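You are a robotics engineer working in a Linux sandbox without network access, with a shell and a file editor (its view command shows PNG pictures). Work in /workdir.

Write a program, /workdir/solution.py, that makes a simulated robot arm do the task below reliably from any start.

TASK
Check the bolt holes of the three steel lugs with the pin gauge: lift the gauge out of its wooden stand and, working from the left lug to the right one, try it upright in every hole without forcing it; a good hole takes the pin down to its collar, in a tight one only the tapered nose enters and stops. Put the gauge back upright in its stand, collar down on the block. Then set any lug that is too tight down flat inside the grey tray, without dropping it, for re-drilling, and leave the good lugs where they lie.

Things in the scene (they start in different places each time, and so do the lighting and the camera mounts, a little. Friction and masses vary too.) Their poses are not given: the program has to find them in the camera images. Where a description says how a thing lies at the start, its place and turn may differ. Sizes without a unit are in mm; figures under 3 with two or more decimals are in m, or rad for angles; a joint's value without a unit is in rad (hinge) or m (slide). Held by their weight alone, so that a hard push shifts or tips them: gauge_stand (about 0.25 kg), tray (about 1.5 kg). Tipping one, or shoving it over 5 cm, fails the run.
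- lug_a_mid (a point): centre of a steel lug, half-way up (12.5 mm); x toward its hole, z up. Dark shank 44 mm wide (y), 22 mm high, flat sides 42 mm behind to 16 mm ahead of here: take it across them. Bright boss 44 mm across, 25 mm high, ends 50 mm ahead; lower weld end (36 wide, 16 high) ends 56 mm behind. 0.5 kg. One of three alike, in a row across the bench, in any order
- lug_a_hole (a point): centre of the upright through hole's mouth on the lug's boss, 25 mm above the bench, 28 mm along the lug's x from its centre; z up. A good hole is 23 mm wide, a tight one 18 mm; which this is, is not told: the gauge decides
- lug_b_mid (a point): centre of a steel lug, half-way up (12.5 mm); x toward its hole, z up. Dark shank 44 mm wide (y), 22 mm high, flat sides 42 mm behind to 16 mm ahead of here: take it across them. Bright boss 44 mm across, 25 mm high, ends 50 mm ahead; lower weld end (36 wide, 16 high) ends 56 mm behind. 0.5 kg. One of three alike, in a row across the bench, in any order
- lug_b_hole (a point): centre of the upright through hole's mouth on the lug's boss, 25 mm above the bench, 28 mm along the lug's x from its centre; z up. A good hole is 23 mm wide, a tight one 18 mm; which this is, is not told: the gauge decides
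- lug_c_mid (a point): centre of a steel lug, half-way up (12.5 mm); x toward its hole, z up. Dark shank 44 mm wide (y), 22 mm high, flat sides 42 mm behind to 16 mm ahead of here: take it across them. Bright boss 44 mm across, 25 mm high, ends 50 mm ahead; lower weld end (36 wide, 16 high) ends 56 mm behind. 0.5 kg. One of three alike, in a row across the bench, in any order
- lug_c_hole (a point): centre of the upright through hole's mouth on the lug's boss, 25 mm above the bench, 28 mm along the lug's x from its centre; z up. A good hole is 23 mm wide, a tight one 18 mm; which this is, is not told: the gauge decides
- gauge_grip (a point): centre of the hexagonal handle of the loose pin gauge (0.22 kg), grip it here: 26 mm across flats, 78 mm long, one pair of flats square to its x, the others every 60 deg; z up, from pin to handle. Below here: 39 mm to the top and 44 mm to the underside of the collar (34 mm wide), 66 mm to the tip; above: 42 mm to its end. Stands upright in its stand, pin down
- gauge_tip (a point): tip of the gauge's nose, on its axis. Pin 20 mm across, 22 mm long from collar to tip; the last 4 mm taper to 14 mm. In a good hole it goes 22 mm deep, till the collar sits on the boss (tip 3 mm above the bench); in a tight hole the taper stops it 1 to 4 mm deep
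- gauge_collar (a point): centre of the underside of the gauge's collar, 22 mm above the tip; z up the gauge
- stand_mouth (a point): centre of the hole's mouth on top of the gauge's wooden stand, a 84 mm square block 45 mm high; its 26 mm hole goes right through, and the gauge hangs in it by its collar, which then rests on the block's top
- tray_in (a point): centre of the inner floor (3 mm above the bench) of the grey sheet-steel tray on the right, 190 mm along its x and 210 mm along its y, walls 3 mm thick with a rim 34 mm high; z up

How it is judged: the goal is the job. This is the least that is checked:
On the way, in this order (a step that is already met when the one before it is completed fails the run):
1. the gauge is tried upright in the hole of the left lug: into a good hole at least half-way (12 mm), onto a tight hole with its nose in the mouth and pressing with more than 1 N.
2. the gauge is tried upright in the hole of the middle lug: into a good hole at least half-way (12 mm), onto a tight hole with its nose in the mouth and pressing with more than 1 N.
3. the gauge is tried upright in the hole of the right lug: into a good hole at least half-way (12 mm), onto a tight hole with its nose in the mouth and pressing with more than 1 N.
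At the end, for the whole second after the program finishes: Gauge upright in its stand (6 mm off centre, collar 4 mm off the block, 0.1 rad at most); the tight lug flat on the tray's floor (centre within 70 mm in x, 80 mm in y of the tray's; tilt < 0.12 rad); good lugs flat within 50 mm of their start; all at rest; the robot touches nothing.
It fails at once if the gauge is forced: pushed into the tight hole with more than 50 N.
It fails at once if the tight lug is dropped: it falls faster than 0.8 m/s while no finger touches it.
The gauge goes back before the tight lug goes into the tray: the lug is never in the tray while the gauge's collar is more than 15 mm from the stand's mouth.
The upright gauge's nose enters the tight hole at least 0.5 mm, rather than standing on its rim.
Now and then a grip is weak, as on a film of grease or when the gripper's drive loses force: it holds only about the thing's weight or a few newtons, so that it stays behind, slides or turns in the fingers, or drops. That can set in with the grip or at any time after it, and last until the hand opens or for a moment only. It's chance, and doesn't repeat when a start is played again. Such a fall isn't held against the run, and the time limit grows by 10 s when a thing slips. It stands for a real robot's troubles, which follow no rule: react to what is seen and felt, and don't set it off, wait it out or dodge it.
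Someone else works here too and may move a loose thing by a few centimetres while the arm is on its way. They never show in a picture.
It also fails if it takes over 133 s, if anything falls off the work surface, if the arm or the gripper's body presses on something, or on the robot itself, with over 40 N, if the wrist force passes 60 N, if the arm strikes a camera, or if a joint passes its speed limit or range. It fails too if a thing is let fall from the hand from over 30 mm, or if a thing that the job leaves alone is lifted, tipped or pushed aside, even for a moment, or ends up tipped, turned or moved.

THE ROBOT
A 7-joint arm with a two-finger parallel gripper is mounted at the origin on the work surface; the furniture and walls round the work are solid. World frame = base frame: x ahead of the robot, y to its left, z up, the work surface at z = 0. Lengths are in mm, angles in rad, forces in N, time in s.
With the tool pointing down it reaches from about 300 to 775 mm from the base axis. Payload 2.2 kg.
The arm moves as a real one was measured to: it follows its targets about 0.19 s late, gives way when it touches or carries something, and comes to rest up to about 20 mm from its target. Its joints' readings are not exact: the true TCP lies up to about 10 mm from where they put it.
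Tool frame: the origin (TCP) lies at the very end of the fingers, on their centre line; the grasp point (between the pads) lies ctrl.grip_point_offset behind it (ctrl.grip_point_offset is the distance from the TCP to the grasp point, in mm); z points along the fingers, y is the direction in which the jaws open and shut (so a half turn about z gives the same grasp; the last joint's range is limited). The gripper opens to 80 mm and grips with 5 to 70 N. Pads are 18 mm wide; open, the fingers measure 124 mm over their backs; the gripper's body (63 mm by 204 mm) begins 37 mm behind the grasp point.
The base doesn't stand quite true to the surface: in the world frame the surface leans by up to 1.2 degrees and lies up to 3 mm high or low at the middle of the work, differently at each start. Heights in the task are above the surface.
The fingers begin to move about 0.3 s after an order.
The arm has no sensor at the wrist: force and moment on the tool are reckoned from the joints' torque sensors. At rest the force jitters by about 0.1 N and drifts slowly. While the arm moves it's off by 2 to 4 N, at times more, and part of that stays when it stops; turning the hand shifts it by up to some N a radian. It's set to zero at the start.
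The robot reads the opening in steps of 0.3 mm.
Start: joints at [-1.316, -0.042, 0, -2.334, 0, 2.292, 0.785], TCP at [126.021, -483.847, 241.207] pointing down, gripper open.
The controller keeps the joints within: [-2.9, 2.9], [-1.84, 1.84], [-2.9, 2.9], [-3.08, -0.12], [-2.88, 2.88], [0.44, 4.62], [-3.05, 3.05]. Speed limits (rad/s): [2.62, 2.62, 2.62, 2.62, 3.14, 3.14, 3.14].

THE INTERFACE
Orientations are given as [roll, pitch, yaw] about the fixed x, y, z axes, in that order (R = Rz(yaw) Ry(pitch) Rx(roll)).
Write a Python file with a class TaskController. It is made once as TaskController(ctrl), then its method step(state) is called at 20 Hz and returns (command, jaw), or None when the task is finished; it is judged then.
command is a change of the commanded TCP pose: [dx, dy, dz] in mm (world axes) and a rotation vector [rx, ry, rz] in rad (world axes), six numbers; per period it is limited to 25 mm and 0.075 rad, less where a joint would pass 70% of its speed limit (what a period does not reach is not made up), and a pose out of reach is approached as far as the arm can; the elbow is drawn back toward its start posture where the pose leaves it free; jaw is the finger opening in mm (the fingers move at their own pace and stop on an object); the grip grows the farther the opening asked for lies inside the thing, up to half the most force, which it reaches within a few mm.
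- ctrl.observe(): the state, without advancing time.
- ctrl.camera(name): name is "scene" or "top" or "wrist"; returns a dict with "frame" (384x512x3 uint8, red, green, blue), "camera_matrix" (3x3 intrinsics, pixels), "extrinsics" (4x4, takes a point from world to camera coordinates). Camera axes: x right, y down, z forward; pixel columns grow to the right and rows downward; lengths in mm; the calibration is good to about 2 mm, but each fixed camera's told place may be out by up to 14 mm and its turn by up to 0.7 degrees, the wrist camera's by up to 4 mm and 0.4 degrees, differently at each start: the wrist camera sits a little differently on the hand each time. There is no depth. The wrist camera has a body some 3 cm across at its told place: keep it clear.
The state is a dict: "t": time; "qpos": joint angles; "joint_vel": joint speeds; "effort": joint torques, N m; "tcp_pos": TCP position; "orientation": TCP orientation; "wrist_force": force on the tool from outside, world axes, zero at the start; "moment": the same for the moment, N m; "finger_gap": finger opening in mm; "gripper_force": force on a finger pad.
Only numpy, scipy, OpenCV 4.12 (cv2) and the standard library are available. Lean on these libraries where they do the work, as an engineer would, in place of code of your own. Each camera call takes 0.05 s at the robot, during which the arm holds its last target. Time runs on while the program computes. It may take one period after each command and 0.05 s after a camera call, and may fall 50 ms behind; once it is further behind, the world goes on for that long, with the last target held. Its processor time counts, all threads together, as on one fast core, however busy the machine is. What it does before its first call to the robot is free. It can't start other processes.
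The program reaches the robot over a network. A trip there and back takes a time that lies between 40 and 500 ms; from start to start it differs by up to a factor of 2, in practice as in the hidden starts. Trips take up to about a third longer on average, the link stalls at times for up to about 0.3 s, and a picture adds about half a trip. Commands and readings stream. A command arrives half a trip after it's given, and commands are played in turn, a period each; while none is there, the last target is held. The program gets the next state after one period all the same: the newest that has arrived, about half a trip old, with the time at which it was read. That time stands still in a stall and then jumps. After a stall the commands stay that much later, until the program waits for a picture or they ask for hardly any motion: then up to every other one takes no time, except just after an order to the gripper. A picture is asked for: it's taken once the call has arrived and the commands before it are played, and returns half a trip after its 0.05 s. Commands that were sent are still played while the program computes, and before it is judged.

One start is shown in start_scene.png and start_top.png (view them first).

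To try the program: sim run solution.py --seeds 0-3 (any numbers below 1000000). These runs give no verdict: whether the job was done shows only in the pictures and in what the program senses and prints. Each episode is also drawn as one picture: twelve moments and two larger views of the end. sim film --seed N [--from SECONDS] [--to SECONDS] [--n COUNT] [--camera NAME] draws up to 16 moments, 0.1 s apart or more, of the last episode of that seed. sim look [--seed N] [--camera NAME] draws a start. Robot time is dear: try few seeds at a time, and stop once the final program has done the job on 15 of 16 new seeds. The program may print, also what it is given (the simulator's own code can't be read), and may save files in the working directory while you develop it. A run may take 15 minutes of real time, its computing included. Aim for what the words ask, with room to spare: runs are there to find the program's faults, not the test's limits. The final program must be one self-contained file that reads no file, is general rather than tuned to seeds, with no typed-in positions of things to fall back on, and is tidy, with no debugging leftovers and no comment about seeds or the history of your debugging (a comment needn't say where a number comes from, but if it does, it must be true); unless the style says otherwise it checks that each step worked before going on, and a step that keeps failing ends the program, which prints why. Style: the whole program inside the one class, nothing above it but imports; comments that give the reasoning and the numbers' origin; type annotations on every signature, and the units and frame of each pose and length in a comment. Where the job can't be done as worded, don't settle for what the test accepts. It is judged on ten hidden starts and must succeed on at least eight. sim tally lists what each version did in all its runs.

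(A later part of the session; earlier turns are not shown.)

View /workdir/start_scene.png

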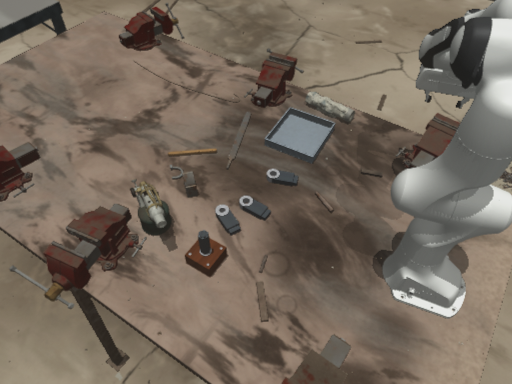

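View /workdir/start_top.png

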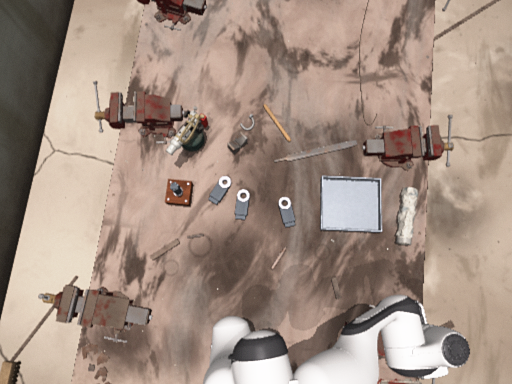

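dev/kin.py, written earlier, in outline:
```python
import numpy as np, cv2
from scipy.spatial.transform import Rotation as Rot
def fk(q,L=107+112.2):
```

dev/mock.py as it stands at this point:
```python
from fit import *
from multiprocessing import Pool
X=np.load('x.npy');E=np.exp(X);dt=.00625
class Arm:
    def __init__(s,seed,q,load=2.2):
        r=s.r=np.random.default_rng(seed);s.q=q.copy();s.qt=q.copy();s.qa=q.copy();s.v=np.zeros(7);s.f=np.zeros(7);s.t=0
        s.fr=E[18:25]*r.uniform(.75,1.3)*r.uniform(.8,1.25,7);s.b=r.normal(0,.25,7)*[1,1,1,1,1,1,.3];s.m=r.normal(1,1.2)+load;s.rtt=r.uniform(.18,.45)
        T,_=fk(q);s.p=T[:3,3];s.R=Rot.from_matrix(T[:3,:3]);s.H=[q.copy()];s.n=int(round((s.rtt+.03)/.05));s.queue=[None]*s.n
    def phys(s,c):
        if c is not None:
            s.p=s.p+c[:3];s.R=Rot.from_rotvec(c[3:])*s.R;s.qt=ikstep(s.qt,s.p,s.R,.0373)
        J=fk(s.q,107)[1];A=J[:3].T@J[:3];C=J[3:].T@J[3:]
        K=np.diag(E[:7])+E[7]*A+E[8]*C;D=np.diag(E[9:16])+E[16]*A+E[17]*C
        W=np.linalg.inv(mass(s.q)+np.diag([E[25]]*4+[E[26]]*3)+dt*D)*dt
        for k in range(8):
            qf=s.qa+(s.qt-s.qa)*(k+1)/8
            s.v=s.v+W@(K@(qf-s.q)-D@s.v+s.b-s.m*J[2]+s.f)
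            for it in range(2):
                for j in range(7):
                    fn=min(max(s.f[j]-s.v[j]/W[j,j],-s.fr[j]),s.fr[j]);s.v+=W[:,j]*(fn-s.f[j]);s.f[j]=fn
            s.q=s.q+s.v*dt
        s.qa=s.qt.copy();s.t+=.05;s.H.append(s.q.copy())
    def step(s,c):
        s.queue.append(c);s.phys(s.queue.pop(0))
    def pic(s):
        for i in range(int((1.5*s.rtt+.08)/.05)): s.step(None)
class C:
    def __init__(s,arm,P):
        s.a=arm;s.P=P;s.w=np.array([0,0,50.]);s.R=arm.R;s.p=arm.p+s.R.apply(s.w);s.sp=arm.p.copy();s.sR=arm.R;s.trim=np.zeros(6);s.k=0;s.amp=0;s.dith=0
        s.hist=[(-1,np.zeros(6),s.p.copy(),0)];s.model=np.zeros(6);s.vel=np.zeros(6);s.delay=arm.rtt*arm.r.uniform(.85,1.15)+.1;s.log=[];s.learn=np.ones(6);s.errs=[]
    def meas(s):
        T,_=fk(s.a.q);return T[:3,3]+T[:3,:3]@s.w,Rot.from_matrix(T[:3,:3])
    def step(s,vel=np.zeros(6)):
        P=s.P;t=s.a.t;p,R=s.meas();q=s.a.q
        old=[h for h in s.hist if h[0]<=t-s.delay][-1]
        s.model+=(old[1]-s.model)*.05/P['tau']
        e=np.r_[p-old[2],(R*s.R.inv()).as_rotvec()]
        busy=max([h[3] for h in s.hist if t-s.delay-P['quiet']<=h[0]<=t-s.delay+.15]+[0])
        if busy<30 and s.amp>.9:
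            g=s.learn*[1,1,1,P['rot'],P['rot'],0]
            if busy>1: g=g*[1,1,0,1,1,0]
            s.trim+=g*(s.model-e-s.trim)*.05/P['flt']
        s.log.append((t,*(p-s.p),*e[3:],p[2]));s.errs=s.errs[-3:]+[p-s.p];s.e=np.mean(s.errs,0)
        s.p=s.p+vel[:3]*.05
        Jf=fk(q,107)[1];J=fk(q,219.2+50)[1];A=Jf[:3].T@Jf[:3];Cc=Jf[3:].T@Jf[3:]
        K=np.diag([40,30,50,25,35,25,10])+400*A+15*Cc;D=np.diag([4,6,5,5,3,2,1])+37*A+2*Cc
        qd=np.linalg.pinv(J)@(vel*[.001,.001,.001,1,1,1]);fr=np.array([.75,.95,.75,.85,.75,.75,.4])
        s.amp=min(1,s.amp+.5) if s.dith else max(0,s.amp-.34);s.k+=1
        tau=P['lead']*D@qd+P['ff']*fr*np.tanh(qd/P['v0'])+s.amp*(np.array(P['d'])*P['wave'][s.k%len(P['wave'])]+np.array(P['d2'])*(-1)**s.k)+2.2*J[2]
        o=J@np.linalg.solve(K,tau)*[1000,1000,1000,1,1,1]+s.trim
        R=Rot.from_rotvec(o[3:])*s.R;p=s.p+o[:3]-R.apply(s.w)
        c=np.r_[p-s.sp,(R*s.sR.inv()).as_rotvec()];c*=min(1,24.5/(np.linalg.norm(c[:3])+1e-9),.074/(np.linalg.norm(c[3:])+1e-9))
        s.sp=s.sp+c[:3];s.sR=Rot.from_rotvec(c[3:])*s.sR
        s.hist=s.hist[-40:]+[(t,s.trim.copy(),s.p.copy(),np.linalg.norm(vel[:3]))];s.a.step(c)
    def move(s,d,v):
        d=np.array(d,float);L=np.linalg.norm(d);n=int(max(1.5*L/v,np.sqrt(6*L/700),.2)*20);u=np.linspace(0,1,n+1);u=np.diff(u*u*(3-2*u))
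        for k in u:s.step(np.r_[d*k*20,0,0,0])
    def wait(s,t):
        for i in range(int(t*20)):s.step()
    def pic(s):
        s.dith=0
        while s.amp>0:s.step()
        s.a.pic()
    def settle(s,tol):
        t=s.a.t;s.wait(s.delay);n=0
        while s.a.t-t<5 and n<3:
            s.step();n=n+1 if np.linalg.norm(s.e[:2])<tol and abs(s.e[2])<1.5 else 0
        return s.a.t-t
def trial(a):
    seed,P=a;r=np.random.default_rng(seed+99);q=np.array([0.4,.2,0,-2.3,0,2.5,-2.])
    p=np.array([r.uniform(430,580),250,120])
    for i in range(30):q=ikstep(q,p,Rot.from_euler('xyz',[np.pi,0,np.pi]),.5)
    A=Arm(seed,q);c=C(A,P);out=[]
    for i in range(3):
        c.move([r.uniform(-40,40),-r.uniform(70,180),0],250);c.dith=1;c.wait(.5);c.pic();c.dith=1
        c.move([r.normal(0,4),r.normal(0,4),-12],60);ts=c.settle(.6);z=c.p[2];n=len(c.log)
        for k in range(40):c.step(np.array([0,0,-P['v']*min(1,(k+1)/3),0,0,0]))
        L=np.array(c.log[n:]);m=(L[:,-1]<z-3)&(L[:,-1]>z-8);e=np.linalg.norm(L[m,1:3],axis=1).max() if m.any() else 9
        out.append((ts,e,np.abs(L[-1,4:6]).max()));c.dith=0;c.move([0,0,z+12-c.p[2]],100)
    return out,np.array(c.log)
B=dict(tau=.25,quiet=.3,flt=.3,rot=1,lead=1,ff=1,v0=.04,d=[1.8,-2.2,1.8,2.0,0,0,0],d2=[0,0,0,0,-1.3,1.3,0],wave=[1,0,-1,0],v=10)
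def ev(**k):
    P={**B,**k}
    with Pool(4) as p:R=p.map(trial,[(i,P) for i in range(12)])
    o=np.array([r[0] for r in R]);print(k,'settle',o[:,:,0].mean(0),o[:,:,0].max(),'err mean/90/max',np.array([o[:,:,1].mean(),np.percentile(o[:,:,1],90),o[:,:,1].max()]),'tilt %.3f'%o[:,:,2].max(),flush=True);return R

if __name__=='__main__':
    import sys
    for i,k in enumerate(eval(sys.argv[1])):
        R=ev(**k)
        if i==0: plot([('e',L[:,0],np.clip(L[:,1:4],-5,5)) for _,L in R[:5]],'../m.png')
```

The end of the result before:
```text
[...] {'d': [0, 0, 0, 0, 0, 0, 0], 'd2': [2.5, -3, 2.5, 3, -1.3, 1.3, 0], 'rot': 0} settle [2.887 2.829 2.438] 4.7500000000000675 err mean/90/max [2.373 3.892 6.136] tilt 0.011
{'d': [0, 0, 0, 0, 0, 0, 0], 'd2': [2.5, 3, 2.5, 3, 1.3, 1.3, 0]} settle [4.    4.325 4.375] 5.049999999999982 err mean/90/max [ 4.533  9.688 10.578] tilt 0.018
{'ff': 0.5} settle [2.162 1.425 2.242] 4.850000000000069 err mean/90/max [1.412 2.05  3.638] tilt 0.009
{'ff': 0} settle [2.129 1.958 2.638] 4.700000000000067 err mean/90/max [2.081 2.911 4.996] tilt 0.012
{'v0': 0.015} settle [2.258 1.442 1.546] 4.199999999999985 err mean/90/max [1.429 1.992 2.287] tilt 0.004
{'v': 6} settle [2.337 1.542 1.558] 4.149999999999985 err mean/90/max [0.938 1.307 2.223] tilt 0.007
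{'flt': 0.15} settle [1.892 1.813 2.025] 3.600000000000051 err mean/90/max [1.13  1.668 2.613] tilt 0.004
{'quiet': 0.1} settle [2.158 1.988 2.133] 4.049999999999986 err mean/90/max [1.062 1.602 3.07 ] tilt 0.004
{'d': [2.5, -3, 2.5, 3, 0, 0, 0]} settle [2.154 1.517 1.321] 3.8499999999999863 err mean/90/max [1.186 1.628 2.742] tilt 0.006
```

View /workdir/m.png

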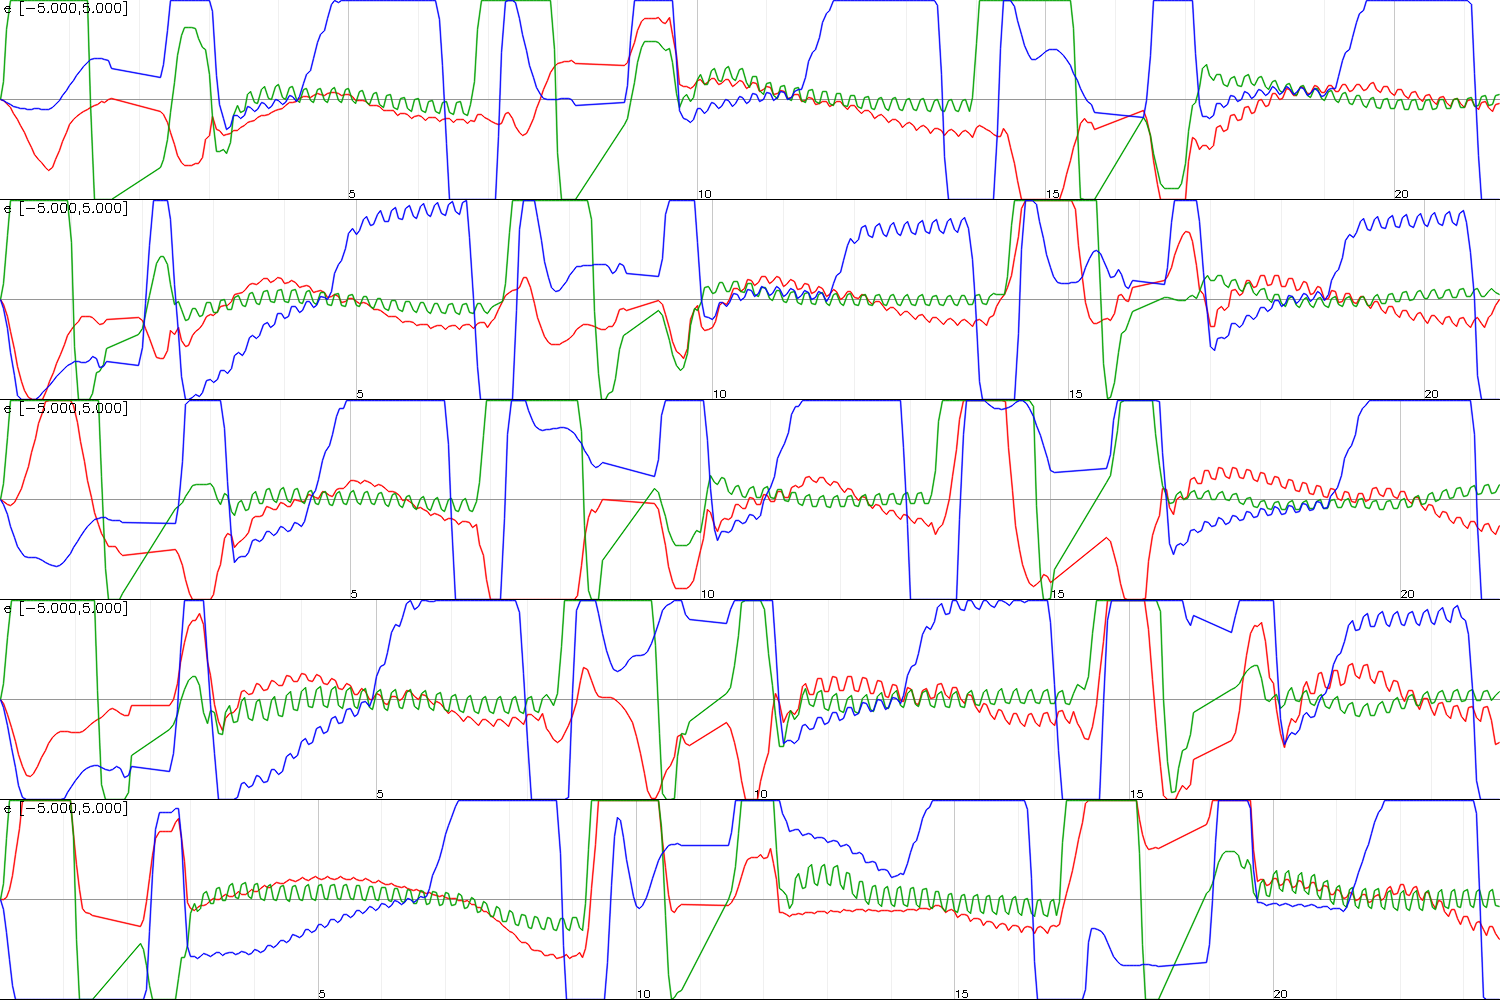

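```bash
cd /workdir/dev; sed -i 's/^B=dict.*/B=dict(tau=.35,quiet=.3,flt=.3,rot=0,lead=1,ff=1,v0=.035,d=[1.6,2.2,1.6,2.0,0,0,0],d2=[0,0,0,0,-1.3,1.3,0],wave=[1,0,-1,0],v=8)/; s/range(12)/range(20)/; s/(L\[:,-1\]<z-3)&(L\[:,-1\]>z-8)/(L[:,-1]<z-2)\&(L[:,-1]>z-6)/' mock.py
OMP_NUM_THREADS=1 python3 mock.py "[{},dict(tau=.25),dict(tau=.5),dict(rot=.3),dict(d2=[0,0,0,0,-1.3,1.8,0]),dict(d2=[0,0,0,0,0,1.5,0]),dict(d2=[0,0,0,0,0,0,0]),dict(d=[1.6,2.8,1.6,2.6,0,0,0]),dict(d=[1.6,2.2,1.6,2.0,0,.5,0]),dict(d=[1.6,2.2,1.6,2.0,0,-.5,0]),dict(d=[1.3,2.2,1.3,2,0,0,0]),dict(v0=.025),dict(v0=.05),dict(d=[1.6,2.2,1.6,2.0,0,1.2,0],d2=[0]*7),dict(d=[1.6,2.2,1.6,2.0,0,-1.2,0],d2=[0]*7)]"
```

```text
{} settle [1.917 1.495 1.445] 3.949999999999986 err mean/90/max [0.824 1.174 2.238] tilt 0.015
{'tau': 0.25} settle [1.96  1.46  1.423] 3.899999999999986 err mean/90/max [0.853 1.19  2.394] tilt 0.015
{'tau': 0.5} settle [1.93  1.478 1.408] 3.999999999999986 err mean/90/max [0.808 1.138 2.021] tilt 0.015
{'rot': 0.3} settle [1.905 1.59  1.465] 3.5499999999999874 err mean/90/max [0.816 1.144 1.776] tilt 0.005
{'d2': [0, 0, 0, 0, -1.3, 1.8, 0]} settle [1.992 1.43  1.373] 3.599999999999987 err mean/90/max [0.895 1.388 2.07 ] tilt 0.014
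{'d2': [0, 0, 0, 0, 0, 1.5, 0]} settle [2.102 1.46  1.4  ] 3.649999999999987 err mean/90/max [0.998 1.408 1.927] tilt 0.014
{'d2': [0, 0, 0, 0, 0, 0, 0]} settle [2.3   1.748 1.553] 4.299999999999985 err mean/90/max [1.564 2.168 3.405] tilt 0.027
{'d': [1.6, 2.8, 1.6, 2.6, 0, 0, 0]} settle [1.79  1.408 1.348] 3.099999999999989 err mean/90/max [0.914 1.263 1.634] tilt 0.015
{'d': [1.6, 2.2, 1.6, 2.0, 0, 0.5, 0]} settle [1.977 1.57  1.4  ] 3.7499999999999867 err mean/90/max [1.028 1.4   2.303] tilt 0.014
{'d': [1.6, 2.2, 1.6, 2.0, 0, -0.5, 0]} settle [2.132 1.65  1.495] 4.099999999999985 err mean/90/max [0.788 1.065 2.267] tilt 0.015
{'d': [1.3, 2.2, 1.3, 2, 0, 0, 0]} settle [1.92 1.56 1.6 ] 3.949999999999986 err mean/90/max [0.823 1.217 2.226] tilt 0.015
{'v0': 0.025} settle [1.897 1.52  1.355] 3.949999999999986 err mean/90/max [0.885 1.387 1.967] tilt 0.013
{'v0': 0.05} settle [1.945 1.483 1.403] 3.949999999999986 err mean/90/max [0.904 1.265 2.456] tilt 0.016
{'d': [1.6, 2.2, 1.6, 2.0, 0, 1.2, 0], 'd2': [0, 0, 0, 0, 0, 0, 0]} settle [2.147 1.473 1.563] 4.049999999999986 err mean/90/max [1.074 1.404 2.452] tilt 0.016
{'d': [1.6, 2.2, 1.6, 2.0, 0, -1.2, 0], 'd2': [0, 0, 0, 0, 0, 0, 0]} settle [2.122 1.753 1.498] 4.249999999999985 err mean/90/max [0.851 1.131 2.128] tilt 0.015
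```

```bash
cd /workdir/dev; cat > vis.py <<'E'
    # ------------------------------------------------------------------ geometry

    @staticmethod
    def _pose(position: ArrayLike, turn: ArrayLike = (0.0, 0.0, 0.0)) -> np.ndarray:
        """4x4 pose from a position (mm) and a rotation vector (rad), both in the parent frame."""
        pose = np.eye(4)
        pose[:3, :3] = cv2.Rodrigues(np.array(turn, float))[0]
        pose[:3, 3] = position
        return pose

    @staticmethod
    def _apply(pose: np.ndarray, points: ArrayLike) -> np.ndarray:
        """Points (mm) taken from a pose's own frame to its parent frame."""
        return np.asarray(points, float) @ pose[:3, :3].T + pose[:3, 3]

    @staticmethod
    def _yaw(pose: np.ndarray) -> float:
        """Heading (rad) of a pose's x axis in its parent frame."""
        return float(np.arctan2(pose[1, 0], pose[0, 0]))

    @staticmethod
    def _circle(radius: float, count: int, x: float = 0.0, y: float = 0.0) -> np.ndarray:
        """Corners (mm) of a regular polygon round (x, y), anticlockwise, the first along +x."""
        angles = np.arange(count) * 2 * np.pi / count
        return np.c_[x + radius * np.cos(angles), y + radius * np.sin(angles)]

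    @staticmethod
    def _rectangle(x0: float, x1: float, half_y: float, y: float = 0.0) -> np.ndarray:
        """Corners (mm) of a rectangle, anticlockwise."""
        return np.array([[x0, y - half_y], [x1, y - half_y], [x1, y + half_y], [x0, y + half_y]], float)

    @staticmethod
    def _grid(*axes: ArrayLike) -> np.ndarray:
        """Every combination of the axes' values, one to a row."""
        return np.stack(np.meshgrid(*axes, indexing="ij"), -1).reshape(-1, len(axes)).astype(float)

    def _build_models(self) -> None:
        """Shapes in each thing's own frame, mm. A solid is (outline, bottom z, top z), a mark (outline, z)."""
        # Lug: origin at the hole's mouth, so the task's centre is at (-28, 0, -12.5). The hole
        # is drawn at both widths only to line the model up; the gauge gives the verdict.
        boss = (self._circle(22, 16), -25.0, 0.0)
        body = [boss, (self._rectangle(-70, -4, 22), -25.0, -3.0), (self._rectangle(-84, -70, 18), -25.0, -9.0)]
        self.lug_models = [Model(solids=body, marks=[(self._circle(r, 24), 0.0)], pitch=4.0) for r in (11.5, 9.0)]
        # Gauge: origin at the collar's underside, x through a corner of the hexagon (26 across flats).
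        self.gauge_model = Model(solids=[(self._circle(13 / np.cos(np.pi / 6), 6), 5.0, 83.0),
                                         (self._circle(17, 16), 0.0, 5.0),
                                         (self._circle(10, 16), -18.0, 0.0)], marks=[], pitch=2.5)
        # Stand: origin at the hole's mouth. The four bright nail heads were measured in wrist pictures.
        nails = [(self._circle(3.5, 8, x, y), 0.3) for x, y in self._grid((-31.5, 31.5), (-31.5, 31.5))]
        self.stand_model = Model(solids=[(self._rectangle(-42, 42, 42), -45.0, 0.0)],
                                 marks=nails + [(self._circle(13, 16), 0.0)], pitch=8.0)
        # Tray: origin at the centre of the rim.
        self.tray_model = Model(solids=[], marks=[(self._rectangle(-98, 98, 108), 0.0),
                                                  (self._rectangle(-95, 95, 105), 0.0)], pitch=12.0)

    def _hidden(self, points: np.ndarray, eye: np.ndarray, solids: list) -> np.ndarray:
        """Which points the convex solids hide from the eye (all in one frame, mm)."""
        hidden = np.zeros(len(points), bool)
        for outline, low, high in solids:
            side = np.roll(outline, -1, 0) - outline
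            normals = np.c_[side[:, 1], -side[:, 0], np.zeros(len(side))] / np.linalg.norm(side, axis=1)[:, None]
            levels = np.r_[np.sum(normals[:, :2] * outline, 1), high, -low] - 0.1  # so no edge hides itself
            normals = np.vstack([normals, [0, 0, 1], [0, 0, -1]])
            rate = (points - eye) @ normals.T + 1e-9
            reach = (levels - normals @ eye) / rate  # where along the sight line each face's plane is crossed
            enters = np.where(rate < 0, reach, 0).max(1)
            leaves = np.where(rate > 0, reach, 1).min(1)
            hidden |= enters < np.minimum(leaves, 1)
        return hidden

    def _edges(self, view: View, model: Model, pose: np.ndarray) -> tuple[np.ndarray, np.ndarray]:
        """Points (mm) and directions, in the thing's frame, on the edges it turns to the camera at this world pose."""
        eye = self._apply(np.linalg.inv(pose), view.eye)
        starts, ends = [], []
        for outline, z in model.marks:
            starts.append(np.c_[outline, np.full(len(outline), z)])
            ends.append(np.roll(starts[-1], -1, 0))
        for outline, low, high in model.solids:
            side, sight = np.roll(outline, -1, 0) - outline, eye[:2] - outline
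            facing = side[:, 1] * sight[:, 0] - side[:, 0] * sight[:, 1] > 0
            foot, top = (np.c_[outline, np.full(len(outline), z)] for z in (low, high))
            for ring, seen in ((foot, facing | (eye[2] < low)), (top, facing | (eye[2] > high))):
                starts.append(ring[seen])
                ends.append(np.roll(ring, -1, 0)[seen])
            outlined = facing != np.roll(facing, 1)
            starts.append(foot[outlined])
            ends.append(top[outlined])
        starts, spans = np.vstack(starts), np.vstack(ends) - np.vstack(starts)
        lengths = np.linalg.norm(spans, axis=1)
        counts = np.maximum(1, np.round(lengths / model.pitch)).astype(int)
        edge = np.repeat(np.arange(len(counts)), counts)
        share = np.concatenate([(np.arange(n) + 0.5) / n for n in counts])
        points = starts[edge] + spans[edge] * share[:, None]
        seen = ~self._hidden(points, eye, model.solids)
        return points[seen], (spans / lengths[:, None])[edge][seen]

    # ------------------------------------------------------------------ pictures

    def _view(self, shot: dict) -> View:
        """A camera's picture with the maps that the searches read."""
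        colour = shot["frame"].astype(np.float32)
        # Shadows scale the colours, so in logarithms contrasts and hues stay much the same in them.
        logs = np.log(cv2.GaussianBlur(colour, (0, 0), 0.7) + 8)
        gx, gy = (cv2.Sobel(logs, cv2.CV_32F, dx, 1 - dx, scale=1 / 8) for dx in (1, 0))
        # Edge direction as a doubled angle, so light-to-dark and dark-to-light count alike, and
        # levelled off, so a faint edge counts nearly as much as a strong one.
        power = (gx * gx + gy * gy).sum(2) + 0.003
        lines = np.dstack([(gx * gx - gy * gy).sum(2) / power, (2 * gx * gy).sum(2) / power])
        return View(colour=colour, logs=logs, lines=cv2.GaussianBlur(lines, (0, 0), 1.5),
                    project=shot["camera_matrix"] @ shot["extrinsics"][:3],
                    eye=np.linalg.inv(shot["extrinsics"])[:3, 3],
                    clear=np.ones(colour.shape[:2], np.float32), tool=None)

    @staticmethod
    def _pixels(view: View, points: np.ndarray) -> np.ndarray:
        """Pixel (column, row) of world points (mm)."""
        rays = points @ view.project[:, :3].T + view.project[:, 3]
        return rays[..., :2] / np.maximum(rays[..., 2:], 1.0)

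    @staticmethod
    def _sample(image: np.ndarray, pixels: np.ndarray) -> np.ndarray:
        """The image read between pixels at an (m, n, 2) array of places; zero outside it."""
        return cv2.remap(image, pixels.astype(np.float32), None, cv2.INTER_LINEAR)

    def _normals(self, view: View, points: np.ndarray, directions: np.ndarray) -> np.ndarray:
        """Unit normals, in the picture, of edges given by world points (mm) and directions."""
        along = self._pixels(view, points + directions) - self._pixels(view, points)
        return np.c_[along[:, 1], -along[:, 0]] / (np.linalg.norm(along, axis=1)[:, None] + 1e-9)

    def _blank(self, view: View, solids: list, pose: np.ndarray) -> None:
        """Take solids at a world pose out of the picture, because they hide what is looked for next."""
        for outline, low, high in solids:
            corners = np.vstack([np.c_[outline, np.full(len(outline), z)] for z in (low, high)])
            hull = cv2.convexHull(np.round(self._pixels(view, self._apply(pose, corners))).astype(np.int32))
            cv2.fillConvexPoly(view.clear, hull, 0.0)
            cv2.polylines(view.clear, [hull], True, 0.0, 5)

    def _shifted(self, view: View, image: np.ndarray, points: np.ndarray, shifts: np.ndarray) -> np.ndarray:
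        """The image read at world points under each of the world shifts (mm): shifts x points."""
        rays = (points @ view.project[:, :3].T + view.project[:, 3]).astype(np.float32)
        moves = (shifts @ view.project[:, :3].T).astype(np.float32)
        u, v, depth = (moves[:, None, i] + rays[None, :, i] for i in range(3))
        depth = np.maximum(depth, 1)
        return cv2.remap(image, u / depth, v / depth, cv2.INTER_LINEAR)

    def _scan(self, view: View, model: Model, poses: list[np.ndarray], shifts: np.ndarray) -> np.ndarray:
        """Of the world poses under each of the world shifts (mm), the one whose edges match best."""
        lines = view.lines * view.clear[..., None]
        best, best_score = poses[0], -np.inf
        for pose in poses:
            points, directions = self._edges(view, model, pose)
            stride = max(1, len(points) // 60)  # some 60 points tell a shape well enough
            points, directions = self._apply(pose, points[::stride]), directions[::stride] @ pose[:3, :3].T
            nx, ny = self._normals(view, points, directions).T
            wanted = np.c_[nx * nx - ny * ny, 2 * nx * ny].astype(np.float32)
            scores = self._shifted(view, lines, points, shifts).reshape(len(shifts), -1) @ wanted.ravel() / len(points)
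            if scores.max() > best_score:
                best, best_score = self._pose(shifts[scores.argmax()]) @ pose, scores.max()
        return best

    def _fit(self, view: View, model: Model, guess: np.ndarray, slack: ArrayLike,
             reaches: tuple[float, ...] = (5.0, 3.0, 2.0, 1.5, 1.5)) -> tuple[np.ndarray, float]:
        """Pull a model's edges onto the picture's. Returns the world pose and the share of edge points matched.

        slack is how far the guess may be out, in the thing's frame: three shifts (mm), three turns (rad).
        reaches is how far (pixels) an edge is looked for in each round.
        """
        change, pose, share = np.zeros(6), guess, 0.0
        stiffness = np.diag(1 / np.square(slack))
        for reach in reaches:
            local, directions = self._edges(view, model, pose)
            points = self._apply(pose, local)
            pixels = self._pixels(view, points)
            normals = self._normals(view, points, directions @ pose[:3, :3].T)
            steps = np.arange(-reach - 1, reach + 1.1, 0.5)
            across = pixels[:, None] + steps[:, None] * normals[:, None]
            usable = self._sample(view.clear, across).min(1) > 0.9
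            if usable.sum() < 15:
                return guess, 0.0
            profile = self._sample(view.colour, across)
            slope = np.linalg.norm(profile[:, 2:] - profile[:, :-2], axis=2)
            # An edge is a peak of the slope, of at least 2 % of the brightness a pixel; near ones are preferred.
            middle = slope[:, 1:-1]
            contrast = middle / (np.linalg.norm(profile[:, 2:-2], axis=2) + 20)
            peaks = (middle >= slope[:, :-2]) & (middle > slope[:, 2:]) & (contrast > 0.02)
            merit = peaks * np.sqrt(contrast) * np.exp(-np.square(steps[2:-2] / reach))
            rows, at = np.arange(len(local)), merit.argmax(1)
            before, top, after = (slope[rows, at + i] for i in range(3))
            miss = steps[at + 2] + 0.25 * (after - before) / np.maximum(2 * top - before - after, 1e-6)
            found = usable & (merit[rows, at] > 0)
            miss = np.where(found, miss, 0.0)
            share = float(np.sum(found & (np.abs(miss) < 0.8)) / usable.sum())
            # Pixels moved along the normal per mm of shift and per rad of turn, in the thing's frame.
            pull = np.stack([np.sum((self._pixels(view, points + 0.1 * axis) - pixels) * normals, 1) / 0.1
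                             for axis in pose[:3, :3].T], 1)
            jacobian = np.c_[pull, np.cross(local, pull)]
            trust = found * np.minimum(contrast[rows, at] / 0.08, 1)
            step = np.zeros(6)
            for _ in range(4):  # reweighted, so that shadow edges and other strays lose their say
                weight = trust / (1 + np.square((miss - jacobian @ step) / (0.35 * reach))) ** 2
                step = np.linalg.solve(jacobian.T @ (weight[:, None] * jacobian) + stiffness,
                                       jacobian.T @ (weight * miss) - stiffness @ change)
            change += step
            pose = pose @ self._pose(step[:3], step[3:])
        return pose, share

    def _survey(self, view: View) -> tuple[list[np.ndarray], np.ndarray, np.ndarray, list[float]]:
        """Rough world poses of the lugs (left to right), the stand and the tray in the top picture."""
        red, green, blue = (np.ascontiguousarray(view.logs[..., i]) for i in range(3))
        warmth = red - blue  # the bench is warm, steel is not, wood is warmer still

        def places(cell: float, z: float) -> np.ndarray:
            spots = self._grid(np.arange(250, 775, cell), np.arange(-650, 650, cell), [z])
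            radius = np.linalg.norm(spots[:, :2], axis=1)
            return spots[(radius > 300) & (radius < 775)]  # the arm's reach

        def read(image: np.ndarray, outline: np.ndarray, spots: np.ndarray, yaw: float = 0.0) -> np.ndarray:
            points = self._apply(self._pose((0, 0, 0), (0, 0, yaw)), np.c_[outline, np.zeros(len(outline))])
            return self._shifted(view, image, points, spots)

        # A boss is a ring brighter than the hole in it and than nearly all that is round it.
        spots = places(4.0, 25.0)
        ring = read(blue, self._circle(16, 12), spots)
        rings = (np.sort(ring - read(blue, self._circle(28, 12), spots), axis=1)[:, :8].mean(1)
                 + 0.5 * np.minimum(ring.mean(1) - read(blue, np.zeros((1, 2)), spots)[:, 0], 0.4))
        # Of the best rings, the lugs are those with a cool, dark shank on one side.
        shank, beside = self._grid((-32, -47, -62), (-12, 0, 12)), self._grid((-32, -47, -62), (-33, 33))
        found = []
        for _ in range(8):
            spot, score = spots[[rings.argmax()]], rings.max()
            rings[np.linalg.norm(spots - spot, axis=1) < 40] = -np.inf
            yaws = np.arange(-np.pi, np.pi, 0.1)
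            shanks = [read(warmth, beside, spot, yaw).mean() - read(warmth, shank, spot, yaw).mean() for yaw in yaws]
            found.append((min(score, 0.5) + 2 * max(shanks), self._pose(spot[0], (0, 0, yaws[np.argmax(shanks)]))))
        found.sort(key=lambda item: -item[0])
        lugs = sorted((pose for _, pose in found[:3]), key=lambda pose: -pose[1, 3])

        # Wood lies above the bench both in red over green and in green over blue; red paint only in the first.
        wood = np.minimum(red - green, 1.5 * (green - blue))
        spots = places(5.0, 45.0)
        stands = (np.sort(read(wood, self._circle(33, 16), spots), axis=1)[:, 3:9].mean(1)
                  - read(wood, self._circle(75, 16), spots).mean(1))
        stand = self._pose(spots[stands.argmax()])

        # The tray is the one cool patch of its size.
        spots = places(8.0, 34.0)
        trays = (read(warmth, self._circle(165, 24), spots).mean(1)
                 - read(warmth, self._grid(np.linspace(-88, 88, 7), np.linspace(-98, 98, 7)), spots).mean(1))
        near = np.arange(-21, 22, 3)
        tray = self._scan(view, self.tray_model,
                          [self._pose(spots[trays.argmax()], (0, 0, yaw)) for yaw in np.arange(-1.55, 1.6, 0.05)],
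                          self._grid(near, near, [0]))
        return lugs, stand, tray, [found[2][0], found[3][0], stands.max(), trays.max()]
E
cat > tv.py <<'E'
from kin import *
from numpy.typing import ArrayLike
from types import SimpleNamespace as View, SimpleNamespace as Model
import pickle,time
exec('class V:\n'+open('vis.py').read()); v=V(); v._build_models()
def draw(im,view,model,pose,s=1,c=(0,255,0)):
    p,_=v._edges(view,model,pose)
    for u in v._pixels(view,v._apply(pose,p)): cv2.circle(im,tuple(np.round(((u+.5)*s-.5)*16).astype(int).tolist()),12*(s>1),c,-1,cv2.LINE_AA if s>1 else 8,4)
if __name__=='__main__':
    L,P=pickle.load(open('d/p1.pkl','rb'));out=[];R=[]
    for i in list(range(1,7))+list(range(9,49)):
        c=dict(P[0][1]);c['frame']=cv2.imread(f'../pics/look_{i}.png')[...,::-1].copy()
        t=time.time();w=v._view(c);lugs,st,tr,sc=v._survey(w);t=time.time()-t
        im=c['frame'][...,::-1].copy()
        for l in lugs:draw(im,w,v.lug_models[0],l)
        draw(im,w,v.stand_model,st);draw(im,w,v.tray_model,tr,1,(0,0,255));out.append(im[120:260,120:440])
        l=lugs[0];rel=v._apply(np.linalg.inv(l),st[:3,3])+[28,0,0]
        print(i,np.array(sc),'%.2f'%t,st[:2,3],'rel',rel[:2],np.array([v._yaw(l) for l in lugs]),'%.2f'%v._yaw(tr),np.diff([l[1,3] for l in lugs]))
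    out+=[out[0]*0]*4
    cv2.imwrite('../m.png',np.vstack([np.hstack(out[i:i+5]) for i in range(0,50,5)]))
E
OMP_NUM_THREADS=1 python3 tv.py
```

View /workdir/m.png

```text
Traceback (most recent call last):
  File "/workdir/dev/tv.py", line 13, in <module>
    t=time.time();w=v._view(c);lugs,st,tr,sc=v._survey(w);t=time.time()-t
                                             ~~~~~~~~~^^^
  File "<string>", line 224, in _survey
  File "<string>", line 220, in read
  File "<string>", line 145, in _shifted
cv2.error: OpenCV(4.12.0) /io/opencv/modules/imgproc/src/imgwarp.cpp:1713: error: (-215:Assertion failed) dst.cols < SHRT_MAX && dst.rows < SHRT_MAX && src.cols < SHRT_MAX && src.rows < SHRT_MAX in function 'remap'
```

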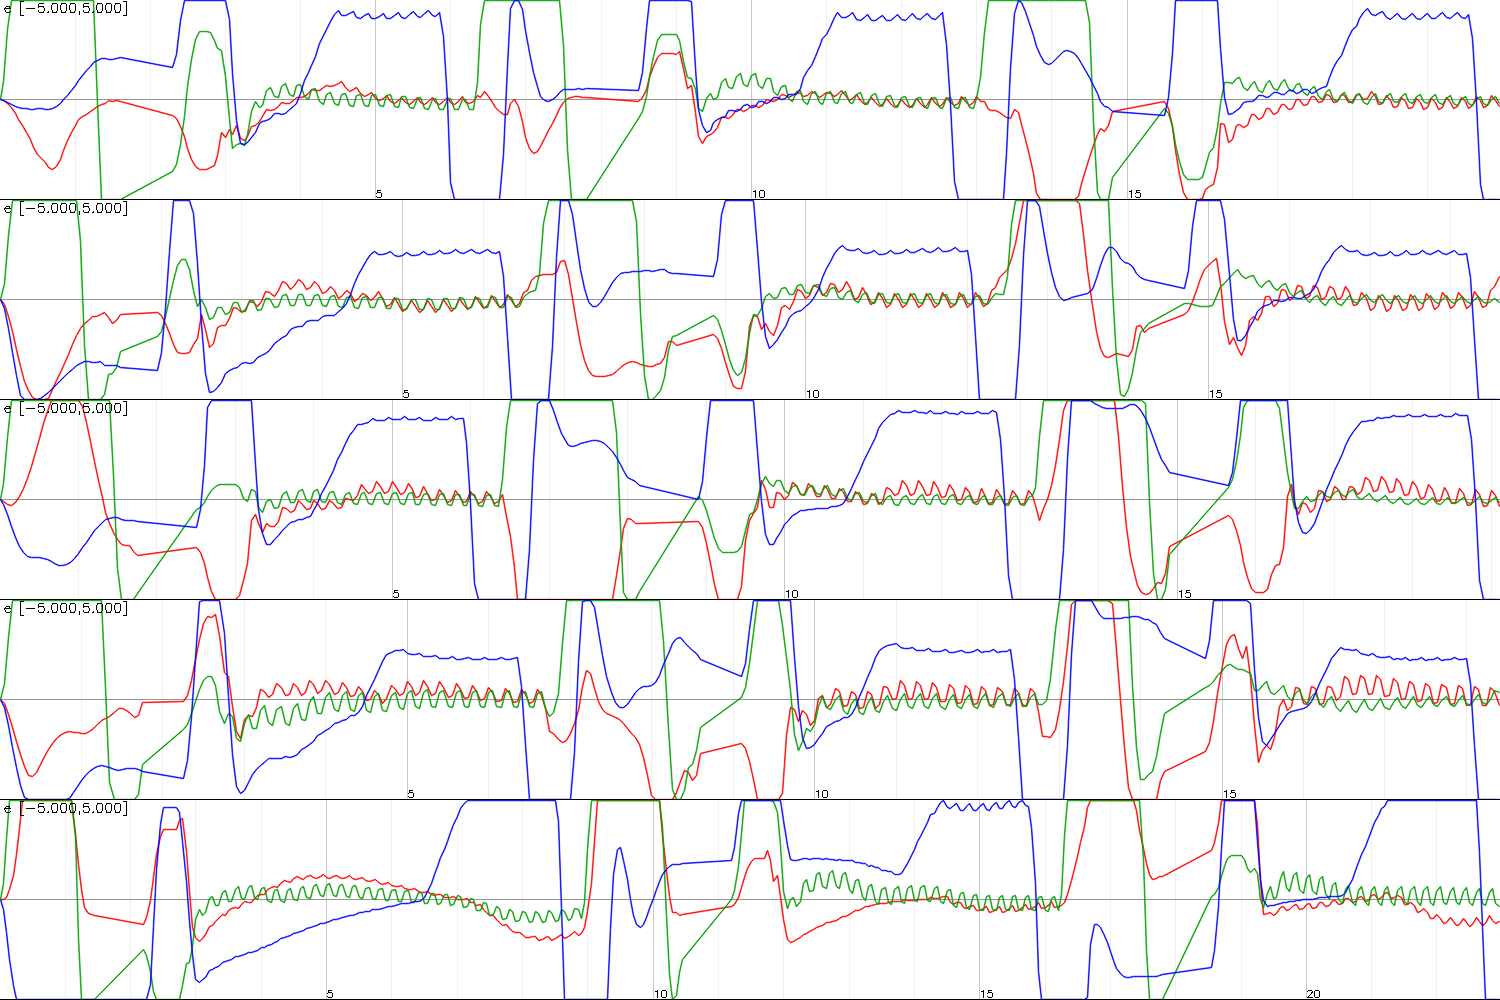

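```bash
cd /workdir/dev; python3 - <<'E'
s=open('vis.py').read()
s=s.replace("        return cv2.remap(image, u / depth, v / depth, cv2.INTER_LINEAR)\n","""        return np.concatenate([cv2.remap(image, u[i:i + 30000] / depth[i:i + 30000], v[i:i + 30000] / depth[i:i + 30000],
                                         cv2.INTER_LINEAR) for i in range(0, len(shifts), 30000)])  # remap's size limit
""")
open('vis.py','w').write(s)
E
OMP_NUM_THREADS=1 python3 tv.py
```

View /workdir/m.png

```text
1 [1.155 0.684 0.328 0.281] 0.44 [540. 340.] rel [88.591 99.039] [ 0.358  0.358 -0.542] 0.15 [-220. -164.]
2 [1.223 0.69  0.32  0.275] 0.42 [520. 330.] rel [ 75.633 154.114] [-0.042 -0.342 -0.042] -0.05 [-132. -112.]
3 [1.163 1.102 0.361 0.218] 0.37 [505. 340.] rel [7.709 3.047] [-2.242  0.258 -0.442] 0.10 [-324. -108.]
4 [1.086 0.77  0.366 0.294] 0.32 [465. 385.] rel [-48.998 207.849] [ 0.058 -0.442  0.358] 0.05 [-136.  -80.]
5 [1.12  0.714 0.326 0.304] 0.44 [485. 370.] rel [-131.647  185.305] [-0.642 -0.042  0.058] 0.10 [-96. -68.]
6 [1.059 0.558 0.306 0.29 ] 0.41 [550. 280.] rel [  2.64  102.922] [-0.242  0.358  0.158] 0.00 [ -96. -140.]
9 [1.042 0.567 0.244 0.277] 0.38 [510. 335.] rel [ 17.432 161.893] [0.058 0.258 0.058] 0.05 [ -88. -124.]
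10 [1.04  0.744 0.309 0.292] 0.44 [410. 355.] rel [-54.323 243.491] [-0.342  0.058 -0.542] -0.05 [ -80. -196.]
11 [1.151 0.84  0.319 0.223] 0.43 [465. 290.] rel [103.765 125.621] [ 0.158 -0.642 -0.242] -0.15 [-172. -128.]
12 [1.061 0.732 0.302 0.252] 0.43 [475. 320.] rel [-22.377 136.335] [ 0.358 -0.542  0.158] 0.10 [-236.  -16.]
13 [1.072 0.6   0.317 0.244] 0.43 [390. 290.] rel [-147.339   76.265] [-0.242  0.358 -0.042] -0.15 [ -96. -164.]
14 [1.031 0.549 0.293 0.291] 0.34 [510. 345.] rel [-74.933 180.305] [-0.442  0.358 -0.242] 0.00 [ -72. -180.]
15 [1.1   1.059 0.372 0.227] 0.31 [440. 355.] rel [6.131 2.595] [-2.142  0.258 -0.142] -0.15 [-232. -136.]
16 [1.118 0.6   0.284 0.288] 0.29 [470. 385.] rel [-27.23  268.936] [-0.042  0.358 -0.142] 0.15 [ -76. -128.]
17 [1.126 0.817 0.326 0.299] 0.29 [450. 290.] rel [-47.769 106.372] [-0.142  0.058 -0.342] 0.05 [-168. -116.]
18 [1.029 0.641 0.248 0.252] 0.29 [430. 365.] rel [-38.846 227.29 ] [ 0.058 -0.442 -0.442] 0.00 [-112. -180.]
19 [0.949 0.936 0.288 0.238] 0.42 [410. 285.] rel [ -7.429 158.574] [0.158 0.058 0.058] 0.05 [-112. -160.]
20 [1.064 0.665 0.226 0.271] 0.42 [435. 355.] rel [-154.245  153.873] [-0.442  0.458 -0.142] -0.10 [ -52. -172.]
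21 [1.145 0.908 0.37  0.315] 0.37 [370. 360.] rel [-25.669 176.01 ] [0.358 0.058 0.058] 0.00 [-116. -232.]
22 [1.1   0.577 0.313 0.263] 0.38 [485. 285.] rel [-74.448  94.119] [-0.342 -0.442 -0.142] 0.10 [-136. -104.]
23 [1.118 0.729 0.376 0.261] 0.39 [450. 325.] rel [ -2.001 168.253] [ 0.258 -0.442 -0.042] -0.15 [-128. -112.]
24 [1.04  0.512 0.243 0.261] 0.40 [445. 340.] rel [ 90.254 192.482] [0.258 0.058 0.258] -0.05 [-116.  -92.]
25 [1.119 0.686 0.306 0.225] 0.40 [465. 295.] rel [-46.032 121.529] [ 0.058  0.358 -0.542] -0.15 [ -84. -196.]
26 [1.109 0.764 0.366 0.256] 0.30 [460. 385.] rel [-52.222 169.78 ] [ 0.158 -0.242 -0.142] 0.05 [-208.  -56.]
27 [1.103 0.776 0.369 0.279] 0.29 [335. 410.] rel [-31.672 292.616] [0.458 0.158 0.058] -0.05 [-108. -108.]
28 [1.012 0.596 0.334 0.247] 0.33 [495. 290.] rel [100.128 119.994] [ 0.058 -0.242  0.058] 0.05 [-156. -164.]
29 [1.014 0.595 0.257 0.26 ] 0.41 [500. 360.] rel [-73.796 220.648] [-0.342 -0.042 -0.042] -0.05 [-112. -124.]
30 [1.144 0.841 0.338 0.232] 0.41 [350. 370.] rel [ 61.067 232.333] [ 0.658 -0.342  0.058] 0.10 [-116. -180.]
31 [1.19  0.721 0.382 0.256] 0.40 [445. 375.] rel [-21.322 199.121] [-0.042  0.158 -0.142] 0.20 [-140. -108.]
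32 [1.085 0.585 0.363 0.252] 0.39 [460. 320.] rel [-56.805 155.589] [-0.142 -0.242 -0.242] 0.05 [-180. -100.]
33 [0.996 0.599 0.24  0.289] 0.43 [415. 320.] rel [ 22.476 136.581] [ 0.158  0.158 -0.042] -0.05 [-196. -124.]
34 [1.036 0.51  0.24  0.269] 0.43 [415. 350.] rel [  7.762 221.972] [0.158 0.058 0.158] 0.10 [-108. -132.]
35 [1.076 0.707 0.331 0.295] 0.39 [460. 255.] rel [ 60.281 113.327] [0.158 0.258 0.158] 0.00 [ -84. -132.]
36 [1.154 0.807 0.353 0.27 ] 0.38 [430. 290.] rel [  5.951 123.587] [ 0.358 -0.242  0.358] 0.10 [-120. -140.]
37 [1.098 0.687 0.311 0.254] 0.31 [485. 295.] rel [110.714 144.666] [ 0.258 -0.342 -0.542] -0.20 [-184. -104.]
38 [1.085 0.584 0.356 0.289] 0.32 [450. 315.] rel [-39.418 129.922] [-0.342 -0.142  0.258] 0.10 [-172. -128.]
39 [1.084 0.585 0.293 0.278] 0.31 [430. 275.] rel [-50.314 150.638] [-0.242 -0.142 -0.042] -0.15 [ -76. -128.]
40 [1.023 0.616 0.315 0.266] 0.33 [400. 370.] rel [-114.763  196.669] [0.058 0.458 0.458] 0.10 [-104. -128.]
41 [1.104 0.516 0.246 0.29 ] 0.45 [490. 365.] rel [  8.042 204.711] [0.158 0.058 0.258] 0.00 [ -92. -184.]
42 [1.124 0.868 0.375 0.244] 0.39 [440. 265.] rel [-59.226 108.022] [-0.342  0.058  0.258] 0.15 [-140. -160.]
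43 [1.091 0.789 0.316 0.314] 0.38 [545. 280.] rel [ 81.259 114.055] [-0.242  0.458 -0.042] -0.10 [-132. -188.]
44 [1.101 0.7   0.336 0.274] 0.30 [450. 265.] rel [-14.267 121.846] [ 0.258 -0.042  0.258] 0.00 [-104. -156.]
45 [1.008 0.822 0.34  0.295] 0.41 [410. 375.] rel [-43.95 259.6 ] [0.158 0.058 0.058] 0.05 [-164.  -84.]
46 [1.182 1.162 0.343 0.301] 0.40 [570. 365.] rel [8.962 3.814] [-2.342  0.058 -0.342] 0.00 [-224. -160.]
47 [1.123 0.795 0.366 0.28 ] 0.39 [405. 280.] rel [ 56.267 158.133] [ 0.358 -0.342 -0.042] 0.10 [-152. -104.]
48 [1.012 0.596 0.269 0.3  ] 0.41 [530. 330.] rel [120.319  83.17 ] [ 0.258 -0.142 -0.042] 0.05 [-264. -112.]
```

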